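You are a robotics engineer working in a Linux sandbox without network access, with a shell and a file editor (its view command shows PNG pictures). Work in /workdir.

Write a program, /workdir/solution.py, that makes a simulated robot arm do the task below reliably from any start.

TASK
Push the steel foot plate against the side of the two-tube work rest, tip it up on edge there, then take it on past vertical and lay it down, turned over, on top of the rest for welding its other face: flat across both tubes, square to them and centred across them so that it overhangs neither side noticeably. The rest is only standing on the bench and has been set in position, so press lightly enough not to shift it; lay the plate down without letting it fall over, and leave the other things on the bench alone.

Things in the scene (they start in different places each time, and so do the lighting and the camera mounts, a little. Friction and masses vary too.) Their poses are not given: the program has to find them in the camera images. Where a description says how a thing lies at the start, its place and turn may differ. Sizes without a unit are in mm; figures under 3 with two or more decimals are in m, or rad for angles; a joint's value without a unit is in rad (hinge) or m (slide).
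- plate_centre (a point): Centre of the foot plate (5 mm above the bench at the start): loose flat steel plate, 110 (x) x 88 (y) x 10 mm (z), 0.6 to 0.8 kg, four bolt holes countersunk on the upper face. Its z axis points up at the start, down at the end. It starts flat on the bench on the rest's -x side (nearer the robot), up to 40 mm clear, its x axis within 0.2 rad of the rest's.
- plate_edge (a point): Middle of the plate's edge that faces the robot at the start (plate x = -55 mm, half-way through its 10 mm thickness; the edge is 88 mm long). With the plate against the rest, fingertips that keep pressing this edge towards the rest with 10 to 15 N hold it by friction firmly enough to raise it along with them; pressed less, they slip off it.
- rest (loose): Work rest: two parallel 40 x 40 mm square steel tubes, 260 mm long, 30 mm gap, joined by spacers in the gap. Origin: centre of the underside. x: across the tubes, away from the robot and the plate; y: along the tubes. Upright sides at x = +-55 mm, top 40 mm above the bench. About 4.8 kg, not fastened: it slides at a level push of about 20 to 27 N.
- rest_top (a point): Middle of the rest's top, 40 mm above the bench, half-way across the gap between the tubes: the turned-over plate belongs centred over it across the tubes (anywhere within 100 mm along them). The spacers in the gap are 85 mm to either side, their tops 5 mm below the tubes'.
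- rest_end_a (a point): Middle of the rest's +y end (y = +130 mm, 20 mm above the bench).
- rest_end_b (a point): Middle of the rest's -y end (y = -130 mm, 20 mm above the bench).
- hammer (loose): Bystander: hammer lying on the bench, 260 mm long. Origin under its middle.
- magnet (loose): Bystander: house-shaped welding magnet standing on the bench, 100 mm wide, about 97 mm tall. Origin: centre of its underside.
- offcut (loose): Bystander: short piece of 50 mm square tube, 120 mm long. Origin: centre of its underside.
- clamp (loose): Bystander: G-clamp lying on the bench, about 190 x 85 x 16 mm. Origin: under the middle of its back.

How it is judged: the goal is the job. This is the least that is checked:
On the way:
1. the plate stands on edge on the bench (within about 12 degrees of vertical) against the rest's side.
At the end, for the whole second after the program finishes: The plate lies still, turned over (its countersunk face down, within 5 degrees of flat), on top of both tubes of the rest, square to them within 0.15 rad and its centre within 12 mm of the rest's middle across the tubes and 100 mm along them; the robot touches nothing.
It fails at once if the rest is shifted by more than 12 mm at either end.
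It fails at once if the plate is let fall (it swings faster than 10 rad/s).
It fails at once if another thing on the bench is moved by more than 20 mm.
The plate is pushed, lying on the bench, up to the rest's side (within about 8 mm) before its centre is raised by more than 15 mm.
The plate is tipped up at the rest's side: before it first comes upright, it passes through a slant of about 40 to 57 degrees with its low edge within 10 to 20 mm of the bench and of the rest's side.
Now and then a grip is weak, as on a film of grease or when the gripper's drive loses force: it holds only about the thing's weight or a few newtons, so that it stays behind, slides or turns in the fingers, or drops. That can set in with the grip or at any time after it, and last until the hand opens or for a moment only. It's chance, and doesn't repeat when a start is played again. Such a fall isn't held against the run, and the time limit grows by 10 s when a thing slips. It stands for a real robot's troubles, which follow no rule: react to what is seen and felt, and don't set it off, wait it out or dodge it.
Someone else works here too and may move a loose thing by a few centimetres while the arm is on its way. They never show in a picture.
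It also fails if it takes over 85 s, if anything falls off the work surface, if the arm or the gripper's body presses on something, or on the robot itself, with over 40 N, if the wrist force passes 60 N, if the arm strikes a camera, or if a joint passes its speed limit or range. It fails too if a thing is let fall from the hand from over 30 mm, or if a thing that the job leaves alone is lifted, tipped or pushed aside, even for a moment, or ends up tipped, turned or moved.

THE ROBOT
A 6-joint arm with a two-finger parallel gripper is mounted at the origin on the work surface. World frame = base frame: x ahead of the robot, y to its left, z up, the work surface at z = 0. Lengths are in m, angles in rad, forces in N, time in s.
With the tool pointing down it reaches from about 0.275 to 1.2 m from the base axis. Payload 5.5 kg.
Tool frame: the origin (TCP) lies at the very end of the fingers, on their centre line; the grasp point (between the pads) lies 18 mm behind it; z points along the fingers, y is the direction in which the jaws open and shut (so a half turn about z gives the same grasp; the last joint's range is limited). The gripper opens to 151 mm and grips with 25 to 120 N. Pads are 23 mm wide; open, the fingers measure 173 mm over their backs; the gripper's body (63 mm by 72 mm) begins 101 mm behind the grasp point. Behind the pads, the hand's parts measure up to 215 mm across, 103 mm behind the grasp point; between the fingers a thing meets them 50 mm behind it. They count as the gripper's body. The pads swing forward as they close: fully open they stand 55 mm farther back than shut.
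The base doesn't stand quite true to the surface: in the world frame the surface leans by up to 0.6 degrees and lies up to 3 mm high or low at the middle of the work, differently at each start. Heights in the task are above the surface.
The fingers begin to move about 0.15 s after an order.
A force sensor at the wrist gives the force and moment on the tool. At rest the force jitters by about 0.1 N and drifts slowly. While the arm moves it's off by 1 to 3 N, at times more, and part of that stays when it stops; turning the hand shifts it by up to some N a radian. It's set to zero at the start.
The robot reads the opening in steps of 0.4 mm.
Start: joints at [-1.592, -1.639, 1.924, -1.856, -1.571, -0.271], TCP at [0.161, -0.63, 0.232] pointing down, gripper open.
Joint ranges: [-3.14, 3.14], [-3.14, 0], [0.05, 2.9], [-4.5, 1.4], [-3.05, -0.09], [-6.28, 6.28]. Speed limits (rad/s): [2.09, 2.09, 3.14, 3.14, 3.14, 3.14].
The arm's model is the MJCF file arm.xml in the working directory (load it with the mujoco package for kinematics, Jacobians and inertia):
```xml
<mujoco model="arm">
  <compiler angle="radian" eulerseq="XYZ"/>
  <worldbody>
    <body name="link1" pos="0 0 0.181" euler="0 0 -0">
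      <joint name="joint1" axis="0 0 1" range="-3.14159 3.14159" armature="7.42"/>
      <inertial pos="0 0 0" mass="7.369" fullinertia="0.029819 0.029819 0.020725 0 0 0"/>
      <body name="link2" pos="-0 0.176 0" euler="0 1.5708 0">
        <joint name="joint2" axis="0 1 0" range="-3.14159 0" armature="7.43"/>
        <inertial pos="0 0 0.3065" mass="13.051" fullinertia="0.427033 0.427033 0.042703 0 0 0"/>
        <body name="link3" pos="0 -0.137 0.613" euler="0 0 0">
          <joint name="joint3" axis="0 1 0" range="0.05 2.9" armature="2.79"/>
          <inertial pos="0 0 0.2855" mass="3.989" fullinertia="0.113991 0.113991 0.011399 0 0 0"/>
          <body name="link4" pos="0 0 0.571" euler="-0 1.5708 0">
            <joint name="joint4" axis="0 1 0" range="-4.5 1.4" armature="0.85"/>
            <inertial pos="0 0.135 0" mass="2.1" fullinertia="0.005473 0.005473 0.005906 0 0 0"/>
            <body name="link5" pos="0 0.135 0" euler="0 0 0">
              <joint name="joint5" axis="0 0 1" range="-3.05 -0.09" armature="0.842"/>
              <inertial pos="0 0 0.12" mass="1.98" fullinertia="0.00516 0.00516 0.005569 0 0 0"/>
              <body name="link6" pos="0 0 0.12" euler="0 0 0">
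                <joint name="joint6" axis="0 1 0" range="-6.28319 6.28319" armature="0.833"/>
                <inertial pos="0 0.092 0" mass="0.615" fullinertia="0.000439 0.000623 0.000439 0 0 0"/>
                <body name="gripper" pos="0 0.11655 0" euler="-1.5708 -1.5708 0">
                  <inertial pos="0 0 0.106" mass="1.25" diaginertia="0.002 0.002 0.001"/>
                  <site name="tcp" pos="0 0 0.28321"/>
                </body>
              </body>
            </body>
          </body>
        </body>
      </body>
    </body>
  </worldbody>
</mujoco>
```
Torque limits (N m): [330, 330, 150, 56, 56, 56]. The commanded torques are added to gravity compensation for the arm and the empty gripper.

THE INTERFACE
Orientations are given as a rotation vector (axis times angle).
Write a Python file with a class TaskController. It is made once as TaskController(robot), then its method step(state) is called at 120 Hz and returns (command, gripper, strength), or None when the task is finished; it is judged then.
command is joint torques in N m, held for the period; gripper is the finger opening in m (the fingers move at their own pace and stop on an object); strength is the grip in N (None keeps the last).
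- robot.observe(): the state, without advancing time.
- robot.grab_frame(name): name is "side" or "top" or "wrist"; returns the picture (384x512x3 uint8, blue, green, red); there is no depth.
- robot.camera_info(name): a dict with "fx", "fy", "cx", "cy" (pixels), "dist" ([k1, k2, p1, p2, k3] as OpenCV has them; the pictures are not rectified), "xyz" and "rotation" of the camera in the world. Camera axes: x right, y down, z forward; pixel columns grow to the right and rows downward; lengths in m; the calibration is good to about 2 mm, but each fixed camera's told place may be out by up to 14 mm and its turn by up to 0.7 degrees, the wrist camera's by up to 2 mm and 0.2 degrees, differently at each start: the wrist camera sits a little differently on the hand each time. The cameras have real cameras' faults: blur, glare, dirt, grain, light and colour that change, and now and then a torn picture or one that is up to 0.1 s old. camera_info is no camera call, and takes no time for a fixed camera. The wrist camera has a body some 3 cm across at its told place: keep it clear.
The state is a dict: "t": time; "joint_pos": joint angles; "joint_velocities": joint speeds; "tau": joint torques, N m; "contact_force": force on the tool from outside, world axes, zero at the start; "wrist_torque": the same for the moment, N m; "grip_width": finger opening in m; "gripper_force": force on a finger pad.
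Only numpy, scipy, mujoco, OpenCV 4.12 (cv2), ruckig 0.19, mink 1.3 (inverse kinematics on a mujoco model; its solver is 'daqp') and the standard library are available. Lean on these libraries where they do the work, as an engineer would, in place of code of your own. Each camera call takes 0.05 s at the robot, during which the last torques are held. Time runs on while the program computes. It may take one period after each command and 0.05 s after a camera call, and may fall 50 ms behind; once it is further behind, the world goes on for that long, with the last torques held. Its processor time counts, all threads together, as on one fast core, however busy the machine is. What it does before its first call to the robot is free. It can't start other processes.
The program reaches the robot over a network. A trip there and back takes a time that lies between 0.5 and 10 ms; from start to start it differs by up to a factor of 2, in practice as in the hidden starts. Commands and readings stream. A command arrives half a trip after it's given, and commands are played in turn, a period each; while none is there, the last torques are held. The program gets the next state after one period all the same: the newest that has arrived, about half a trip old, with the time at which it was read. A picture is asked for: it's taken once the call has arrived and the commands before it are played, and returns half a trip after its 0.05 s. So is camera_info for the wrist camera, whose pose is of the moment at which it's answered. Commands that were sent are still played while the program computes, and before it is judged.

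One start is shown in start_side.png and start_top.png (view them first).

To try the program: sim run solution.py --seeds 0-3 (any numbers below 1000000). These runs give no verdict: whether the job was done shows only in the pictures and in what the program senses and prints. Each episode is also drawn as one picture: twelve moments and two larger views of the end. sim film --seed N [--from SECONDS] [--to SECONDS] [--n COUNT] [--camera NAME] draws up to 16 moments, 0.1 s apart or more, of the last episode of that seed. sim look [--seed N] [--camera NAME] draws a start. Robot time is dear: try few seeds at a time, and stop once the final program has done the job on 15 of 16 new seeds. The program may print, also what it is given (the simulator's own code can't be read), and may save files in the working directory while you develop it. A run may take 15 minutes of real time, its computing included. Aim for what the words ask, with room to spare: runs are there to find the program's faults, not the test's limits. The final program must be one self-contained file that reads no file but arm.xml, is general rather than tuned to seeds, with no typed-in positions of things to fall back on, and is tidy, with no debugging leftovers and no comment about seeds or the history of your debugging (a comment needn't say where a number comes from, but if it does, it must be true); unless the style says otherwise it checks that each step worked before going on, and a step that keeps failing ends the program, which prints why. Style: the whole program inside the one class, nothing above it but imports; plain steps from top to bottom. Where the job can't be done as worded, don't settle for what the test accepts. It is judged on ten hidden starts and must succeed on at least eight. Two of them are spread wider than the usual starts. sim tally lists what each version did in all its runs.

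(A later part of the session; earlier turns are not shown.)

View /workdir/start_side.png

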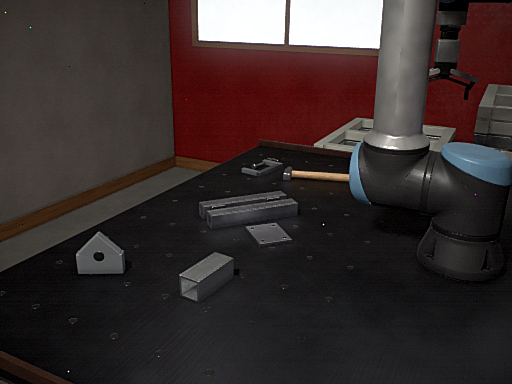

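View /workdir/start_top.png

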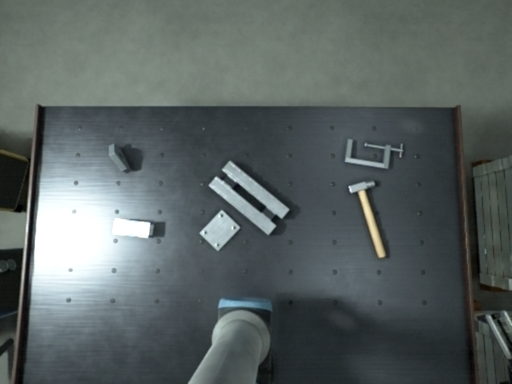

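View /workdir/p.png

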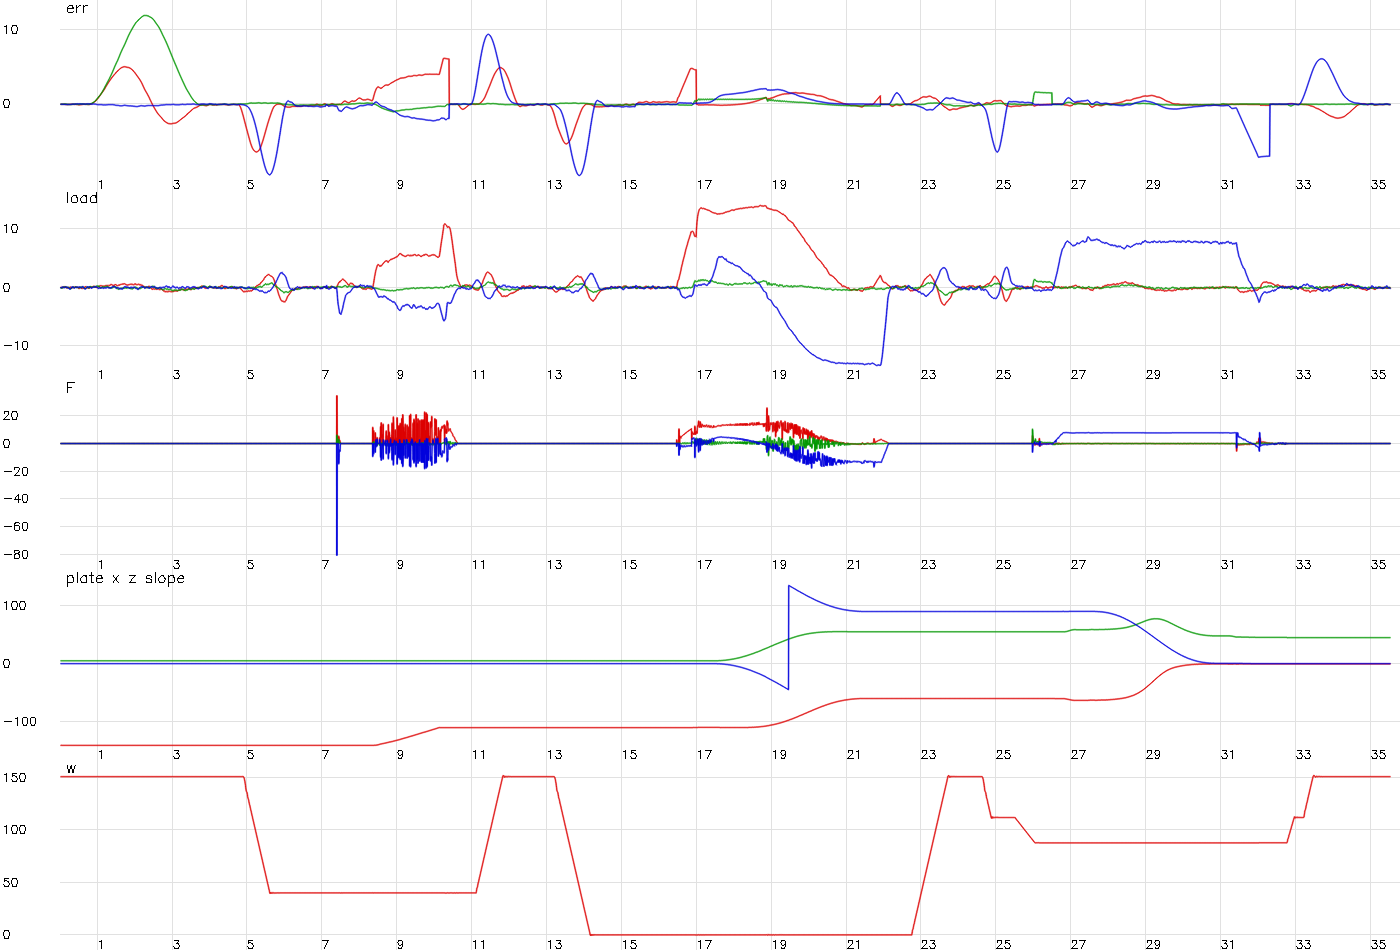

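```bash
cd /workdir; export OMP_NUM_THREADS=1 OPENBLAS_NUM_THREADS=1; python dev/local.py k 0 64; python dev/local.py wm 100 124
```

```text
0 ok  weak=[1.03 0.46 1.05] t=36 x=-1.8 w=1.2/0.5 shift=0.1 F=18 q3=2.64 v=0.70 on rest(-2,0) 
1 ok  weak=[0.   0.34 0.5 ] t=36 x=-0.1 w=0.8/0.1 shift=0.0 F=20 q3=2.58 v=0.70 on rest(-0,0) 
2 ok  weak=[0.09 0.19 1.16] t=33 x=-2.2 w=0.8/0.0 shift=0.0 F=16 q3=2.69 v=0.69 on rest(-2,0) 
3 ok  weak=[ 2.14 99.    0.69] t=42 x=-1.1 w=0.7/1.1 shift=0.1 F=15 q3=2.77 v=0.69 on rest(-49,0) on rest(-1,0) 
4 ok  weak=[ 1.54 99.    0.96] t=43 x=1.3 w=0.7/1.1 shift=0.2 F=18 q3=2.63 v=0.70 on rest(-25,0) on rest(1,-0) 
5 ok  weak=[ 0.78 99.    0.68] t=42 x=-0.3 w=0.8/0.7 shift=0.3 F=29 q3=2.67 v=0.70 leaning(-62,90) on rest(-0,0) the plate slid in the fingers and was taken back.
6 ok  weak=[ 5.58 99.    0.94] t=35 x=0.1 w=1.3/0.3 shift=0.1 F=18 q3=2.71 v=0.69 on rest(0,-0) 
7 ok  weak=[ 3.61 99.    0.54] t=45 x=-0.4 w=0.8/9.1 shift=0.2 F=17 q3=2.68 v=0.70 on rest(-7,0) on rest(-0,0) the plate dropped from the fingers.
8 ok  weak=[ 0.  99.   0.5] t=41 x=-0.5 w=1.3/0.4 shift=0.2 F=17 q3=2.71 v=0.69 on rest(-1,0) the plate stayed behind.
9 ok  weak=[ 4.88 99.    1.28] t=36 x=-0.6 w=0.8/0.4 shift=0.1 F=17 q3=2.61 v=0.70 on rest(-1,0) 
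10 ok  weak=[ 1.96 99.    0.58] t=44 x=-0.5 w=2.2/0.7 shift=0.1 F=18 q3=2.56 v=0.70 leaning(-63,87) on rest(-0,0) the plate slid in the fingers and was taken back.
11 ok  weak=[ 3.21 99.    1.28] t=34 x=0.2 w=0.8/0.8 shift=0.9 F=25 q3=2.77 v=0.69 on rest(0,-0) 
12 ok  weak=[ 3.38 99.    0.38] t=44 x=-1.2 w=1.2/12.5 shift=0.2 F=18 q3=2.58 v=0.69 on rest(-13,0) on rest(-1,0) the plate dropped from the fingers.
13 ok  weak=[ 4.68 99.    1.16] t=33 x=-0.3 w=0.8/0.2 shift=0.4 F=21 q3=2.64 v=0.70 on rest(-0,0) 
14 ok  weak=[0.   0.44 0.75] t=35 x=-0.1 w=0.8/0.0 shift=0.1 F=16 q3=2.64 v=0.70 on rest(-0,0) 
15 ok  weak=[ 3.51 99.    1.29] t=35 x=-0.7 w=1.2/0.8 shift=0.1 F=39 q3=2.64 v=0.70 on rest(-1,0) 
16 ok  weak=[ 3.64 99.    0.39] t=46 x=0.6 w=0.9/9.4 shift=0.2 F=17 q3=2.72 v=0.69 on rest(-6,0) on rest(1,-0) the plate dropped from the fingers.
17 ok  weak=[ 2.66 99.    0.88] t=43 x=-0.1 w=0.8/1.9 shift=0.1 F=16 q3=2.65 v=0.70 on rest(-28,0) on rest(-0,0) 
18 ok  weak=[4.93 0.59 0.9 ] t=35 x=-0.1 w=1.0/1.1 shift=0.1 F=23 q3=2.70 v=0.69 on rest(-0,0) 
19 ok  weak=[2.73 0.54 1.11] t=36 x=-0.1 w=2.2/0.8 shift=0.1 F=30 q3=2.67 v=0.69 on rest(-0,0) 
20 ok  weak=[ 2.38 99.    1.13] t=37 x=-0.4 w=1.0/0.8 shift=0.1 F=17 q3=2.69 v=0.69 on rest(-0,0) 
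21 ok  weak=[1.7  0.14 1.01] t=33 x=-4.8 w=1.0/0.4 shift=0.4 F=17 q3=2.67 v=0.70 on rest(-5,0) 
22 ok  weak=[ 0.   99.    0.41] t=42 x=-1.0 w=0.9/0.4 shift=0.1 F=25 q3=2.75 v=0.69 on rest(-1,0) the plate stayed behind.
23 ok  weak=[ 5.51 99.    0.95] t=35 x=-0.6 w=1.0/0.7 shift=0.3 F=30 q3=2.58 v=0.70 on rest(-1,0) 
24 ok  weak=[ 5.44 99.    1.05] t=41 x=-1.8 w=0.8/0.3 shift=0.0 F=19 q3=2.77 v=0.69 leaning(-60,90) on rest(-2,0) 
25 ok  weak=[ 1.55 99.    1.19] t=36 x=-0.5 w=0.7/0.8 shift=0.2 F=16 q3=2.77 v=0.69 on rest(-0,0) 
26 ok  weak=[3.77 0.18 0.56] t=34 x=-3.4 w=1.5/6.3 shift=0.1 F=25 q3=2.68 v=0.69 on rest(-3,0) the plate dropped from the fingers.
27 ok  weak=[ 3.57 99.    0.34] t=64 x=-1.5 w=0.8/10.5 shift=0.1 F=22 q3=2.67 v=0.70 on bench(-112,0,up) leaning(-60,90) on rest(-8,0) on rest(-2,0) the plate dropped from the fingers.
28 ok  weak=[ 3.37 99.    0.31] t=45 x=-1.7 w=0.8/12.2 shift=0.1 F=39 q3=2.64 v=0.70 on rest(-15,0) on rest(-2,0) the plate dropped from the fingers.
29 ok  weak=[2.32 0.44 0.48] t=44 x=0.1 w=1.1/0.5 shift=0.4 F=39 q3=2.78 v=0.68 leaning(-61,90) on rest(0,-0) the plate slid in the fingers and was taken back.
30 ok  weak=[4.94 0.12 0.48] t=34 x=0.3 w=0.8/0.1 shift=0.1 F=24 q3=2.74 v=0.69 on rest(0,-0) 
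31 ok  weak=[ 0.15 99.    0.88] t=49 x=-4.8 w=0.8/0.7 shift=0.7 F=17 q3=2.64 v=0.70 leaning(-60,90) leaning(-62,90) on rest(-5,0) the plate slid in the fingers and was taken back.
32 ok  weak=[5.7  0.43 0.98] t=36 x=0.3 w=1.4/0.4 shift=0.1 F=17 q3=2.74 v=0.69 on rest(0,-0) 
33 ok  weak=[1.41 0.6  1.01] t=35 x=-1.6 w=1.4/0.4 shift=0.2 F=37 q3=2.67 v=0.69 on rest(-2,0) 
34 ok  weak=[5.24 0.56 0.93] t=36 x=-0.1 w=0.8/0.8 shift=0.1 F=18 q3=2.72 v=0.69 on rest(-0,0) 
35 ok  weak=[0.97 0.14 1.22] t=35 x=-0.9 w=1.1/0.3 shift=0.3 F=35 q3=2.74 v=0.69 on rest(-1,0) 
36 ok  weak=[ 0.   99.    1.24] t=35 x=-0.1 w=0.7/0.8 shift=0.1 F=16 q3=2.70 v=0.69 on rest(-0,0) 
37 ok  weak=[ 4.81 99.    0.34] t=49 x=-0.4 w=1.0/1.7 shift=0.3 F=21 q3=2.63 v=0.70 on bench(-110,0,up) leaning(-60,90) on rest(-0,0) 
38 ok  weak=[ 1.85 99.    0.75] t=44 x=2.0 w=1.3/1.0 shift=0.1 F=16 q3=2.69 v=0.69 on rest(-43,0) on rest(2,-0) 
39 ok  weak=[ 0.59 99.    0.68] t=41 x=-2.0 w=0.8/0.4 shift=0.4 F=16 q3=2.61 v=0.69 on rest(-2,0) the plate stayed behind.
40 ok  weak=[2.88 0.38 1.06] t=34 x=-0.1 w=1.1/0.8 shift=0.1 F=36 q3=2.66 v=0.70 on rest(-0,0) 
41 ok  weak=[4.69 0.46 0.98] t=35 x=-0.4 w=1.2/0.7 shift=0.1 F=20 q3=2.56 v=0.70 on rest(-0,0) 
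42 ok  weak=[2.41 0.54 0.74] t=44 x=-0.8 w=0.8/1.2 shift=0.3 F=16 q3=2.59 v=0.70 on rest(-33,0) on rest(-1,0) 
43 ok  weak=[ 2.23 99.    1.05] t=35 x=-0.2 w=1.3/0.8 shift=0.1 F=19 q3=2.65 v=0.70 on rest(-0,0) 
44 ok  weak=[ 0.61 99.    1.17] t=34 x=-0.1 w=0.7/0.8 shift=0.1 F=18 q3=2.77 v=0.69 on rest(-0,0) 
45 ok  weak=[ 5.15 99.    1.22] t=35 x=0.1 w=1.1/0.2 shift=0.1 F=17 q3=2.69 v=0.69 on rest(0,-0) 
46 ok  weak=[1.81 0.46 0.86] t=45 x=-0.6 w=4.7/0.6 shift=0.4 F=17 q3=2.63 v=0.70 on rest(-8,0) on rest(-1,0) 
47 ok  weak=[ 0.   99.    0.77] t=42 x=-0.2 w=0.8/0.4 shift=0.1 F=18 q3=2.65 v=0.70 leaning(-61,90) on rest(-0,0) the plate stayed behind.
48 ok  weak=[0.   0.26 0.87] t=34 x=-0.1 w=1.2/0.1 shift=0.1 F=16 q3=2.74 v=0.69 on rest(-0,0) 
49 ok  weak=[0.71 0.57 0.52] t=42 x=0.1 w=1.1/0.6 shift=0.1 F=27 q3=2.75 v=0.69 leaning(-61,90) on rest(0,-0) the plate stayed behind.
50 ok  weak=[ 3.28 99.    1.03] t=36 x=-0.2 w=0.8/0.8 shift=0.0 F=16 q3=2.65 v=0.70 on rest(-0,0) 
51 ok  weak=[ 1.79 99.    0.39] t=44 x=-0.6 w=0.8/0.9 shift=0.1 F=17 q3=2.63 v=0.70 leaning(-64,90) on rest(-1,0) the plate slid in the fingers and was taken back.
52 ok  weak=[0.   0.2  0.49] t=33 x=-0.4 w=2.2/0.2 shift=0.1 F=16 q3=2.70 v=0.69 on rest(-0,0) 
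53 ok  weak=[ 2.89 99.    1.23] t=36 x=-0.5 w=0.8/0.8 shift=0.2 F=18 q3=2.71 v=0.69 on rest(-1,0) 
54 ok  weak=[1.84 0.51 0.44] t=42 x=-0.4 w=1.1/0.3 shift=0.4 F=19 q3=2.65 v=0.69 on rest(-0,0) the plate slid in the fingers and was taken back.
55 ok  weak=[ 4.83 99.    1.03] t=36 x=-0.6 w=0.8/0.5 shift=0.1 F=17 q3=2.62 v=0.70 on rest(-1,0) 
56 ok  weak=[0.54 0.39 0.7 ] t=34 x=-4.0 w=3.4/0.2 shift=0.1 F=16 q3=2.53 v=0.70 on rest(-4,0) 
57 ok  weak=[0.74 0.33 0.88] t=45 x=0.2 w=1.1/0.3 shift=0.1 F=36 q3=2.64 v=0.70 on rest(-5,0) on rest(0,-0) 
58 ok  weak=[ 2.94 99.    0.47] t=43 x=-0.3 w=1.6/14.4 shift=0.1 F=22 q3=2.66 v=0.69 on rest(-41,0) on rest(-0,0) the plate dropped from the fingers.
59 ok  weak=[ 0.95 99.    1.09] t=37 x=-0.7 w=0.7/0.8 shift=0.2 F=16 q3=2.64 v=0.70 on rest(-1,0) 
60 ok  weak=[ 1.96 99.    0.61] t=44 x=0.3 w=1.3/0.4 shift=0.1 F=23 q3=2.73 v=0.69 leaning(-58,83) on rest(0,-0) the plate slid in the fingers and was taken back.
61 ok  weak=[0.   0.56 0.74] t=36 x=-0.4 w=0.9/0.4 shift=0.1 F=23 q3=2.74 v=0.69 on rest(-0,0) 
62 ok  weak=[3.3  0.25 0.55] t=44 x=0.5 w=1.3/12.3 shift=0.2 F=17 q3=2.70 v=0.69 on rest(-16,0) on rest(0,-0) the plate dropped from the fingers.
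63 ok  weak=[1.05 0.48 0.66] t=41 x=-0.4 w=0.8/0.3 shift=0.0 F=18 q3=2.59 v=0.70 leaning(-62,90) on rest(-0,0) the plate stayed behind.
64 / 64
100 ok  weak=None t=41 x=-0.2 w=0.8/0.0 shift=0.1 F=18 q3=2.56 v=0.70 on bench(-152,-0,up) on bench(-179,-0,up) on bench(-110,-0,up) leaning(-60,90) on rest(-0,0) something is under the fingertips.
101 ok  weak=None t=41 x=-2.0 w=1.2/0.0 shift=0.3 F=17 q3=2.58 v=0.70 on bench(-131,-0,up) on bench(-114,0,up) on bench(-110,-0,up) leaning(-60,90) on rest(-2,0) 
102 ok  weak=None t=40 x=-0.2 w=0.8/0.0 shift=0.3 F=16 q3=2.82 v=0.68 on bench(-139,-0,up) on bench(-161,-0,up) on bench(-110,0,up) leaning(-60,90) on rest(-0,0) something is under the fingertips.
103 ok  weak=None t=37 x=-0.5 w=0.8/0.0 shift=0.2 F=18 q3=2.70 v=0.69 on bench(-161,0,up) on bench(-110,0,up) leaning(-60,90) on rest(-1,0) 
104 ok  weak=None t=37 x=-0.4 w=0.8/0.0 shift=0.1 F=18 q3=2.47 v=0.70 on bench(-160,-0,up) on bench(-110,0,up) leaning(-60,90) on rest(-0,0) 
105 ok  weak=None t=37 x=-1.8 w=1.2/0.0 shift=0.1 F=16 q3=2.40 v=0.70 on bench(-163,-0,up) on bench(-110,0,up) leaning(-60,90) on rest(-2,0) 
106 ok  weak=None t=36 x=0.2 w=1.3/0.0 shift=0.0 F=27 q3=2.51 v=0.70 on bench(-147,0,up) on bench(-110,0,up) leaning(-60,90) on rest(0,-0) 
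107 ok  weak=None t=42 x=0.1 w=2.2/0.0 shift=0.1 F=17 q3=2.69 v=0.70 on bench(-151,0,up) on bench(-188,0,up) on bench(-110,-0,up) leaning(-60,90) on rest(0,-0) something is under the fingertips.
108 ok  weak=None t=42 x=-0.3 w=0.8/0.0 shift=0.1 F=19 q3=2.44 v=0.70 on bench(-146,0,up) on bench(-162,-0,up) on bench(-110,-0,up) leaning(-60,90) on rest(-0,0) something is under the fingertips.
109 ok  weak=None t=49 x=-2.4 w=0.8/0.0 shift=0.1 F=30 q3=2.69 v=0.69 on bench(-136,0,up) on bench(-115,0,up) on bench(-114,0,up) on bench(-112,0,up) leaning(-60,90) on rest(-2,0) 
110 ok  weak=None t=41 x=-0.5 w=0.8/0.0 shift=0.2 F=16 q3=2.51 v=0.70 on bench(-146,0,up) on bench(-175,0,up) on bench(-110,0,up) leaning(-60,90) on rest(-0,0) something is under the fingertips.
111 ok  weak=None t=42 x=0.4 w=1.5/0.0 shift=0.1 F=23 q3=2.73 v=0.68 on bench(-154,-0,up) on bench(-182,-0,up) on bench(-110,0,up) leaning(-60,90) on rest(0,-0) something is under the fingertips.
112 ok  weak=None t=39 x=-0.0 w=0.8/0.0 shift=0.4 F=29 q3=2.73 v=0.68 on bench(-126,-0,up) on bench(-142,-0,up) on bench(-110,0,up) leaning(-60,90) on rest(-0,0) something is under the fingertips.
113 ok  weak=None t=35 x=-0.1 w=0.8/0.0 shift=0.1 F=16 q3=2.80 v=0.68 on bench(-134,0,up) on bench(-110,0,up) leaning(-60,90) on rest(-0,0) 
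114 ok  weak=None t=35 x=0.3 w=1.6/0.0 shift=0.1 F=17 q3=2.65 v=0.70 on bench(-139,0,up) on bench(-110,-0,up) leaning(-60,90) on rest(0,-0) 
115 ok  weak=None t=35 x=0.3 w=0.8/0.0 shift=0.0 F=16 q3=2.68 v=0.70 on bench(-140,-0,up) on bench(-110,-0,up) leaning(-60,90) on rest(0,-0) 
116 ok  weak=None t=35 x=-0.3 w=1.0/0.0 shift=0.1 F=23 q3=2.72 v=0.68 on bench(-153,0,up) on bench(-110,0,up) leaning(-60,90) on rest(-0,0) 
117 ok  weak=None t=42 x=-0.9 w=0.8/0.0 shift=0.5 F=16 q3=2.48 v=0.70 on bench(-129,-0,up) on bench(-112,0,up) on bench(-110,0,up) leaning(-60,90) on rest(-1,0) 
118 ok  weak=None t=38 x=-0.6 w=0.8/0.0 shift=0.1 F=19 q3=2.43 v=0.70 on bench(-173,-0,up) on bench(-110,-0,up) leaning(-60,90) on rest(-1,0) 
119 ok  weak=None t=39 x=-0.1 w=1.1/0.0 shift=0.1 F=24 q3=2.52 v=0.70 on bench(-112,-0,up) on bench(-131,-0,up) on bench(-110,-0,up) leaning(-60,90) on rest(-0,0) something is under the fingertips.
120 ok  weak=None t=40 x=-0.4 w=0.8/0.0 shift=0.1 F=17 q3=2.56 v=0.70 on bench(-126,-0,up) on bench(-143,0,up) on bench(-110,-0,up) leaning(-60,90) on rest(-0,0) something is under the fingertips.
121 ok  weak=None t=34 x=-0.5 w=1.2/0.0 shift=0.1 F=24 q3=2.52 v=0.70 on bench(-126,-0,up) on bench(-110,0,up) leaning(-60,90) on rest(-1,0) 
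122 ok  weak=None t=40 x=0.1 w=0.8/0.0 shift=0.1 F=23 q3=2.60 v=0.70 on bench(-118,-0,up) on bench(-145,-0,up) on bench(-110,0,up) leaning(-60,90) on rest(0,-0) something is under the fingertips.
123 ok  weak=None t=40 x=-0.3 w=1.3/0.0 shift=0.1 F=17 q3=2.62 v=0.70 on bench(-129,-0,up) on bench(-155,-0,up) on bench(-110,0,up) leaning(-60,90) on rest(-0,0) something is under the fingertips.
24 / 24
```

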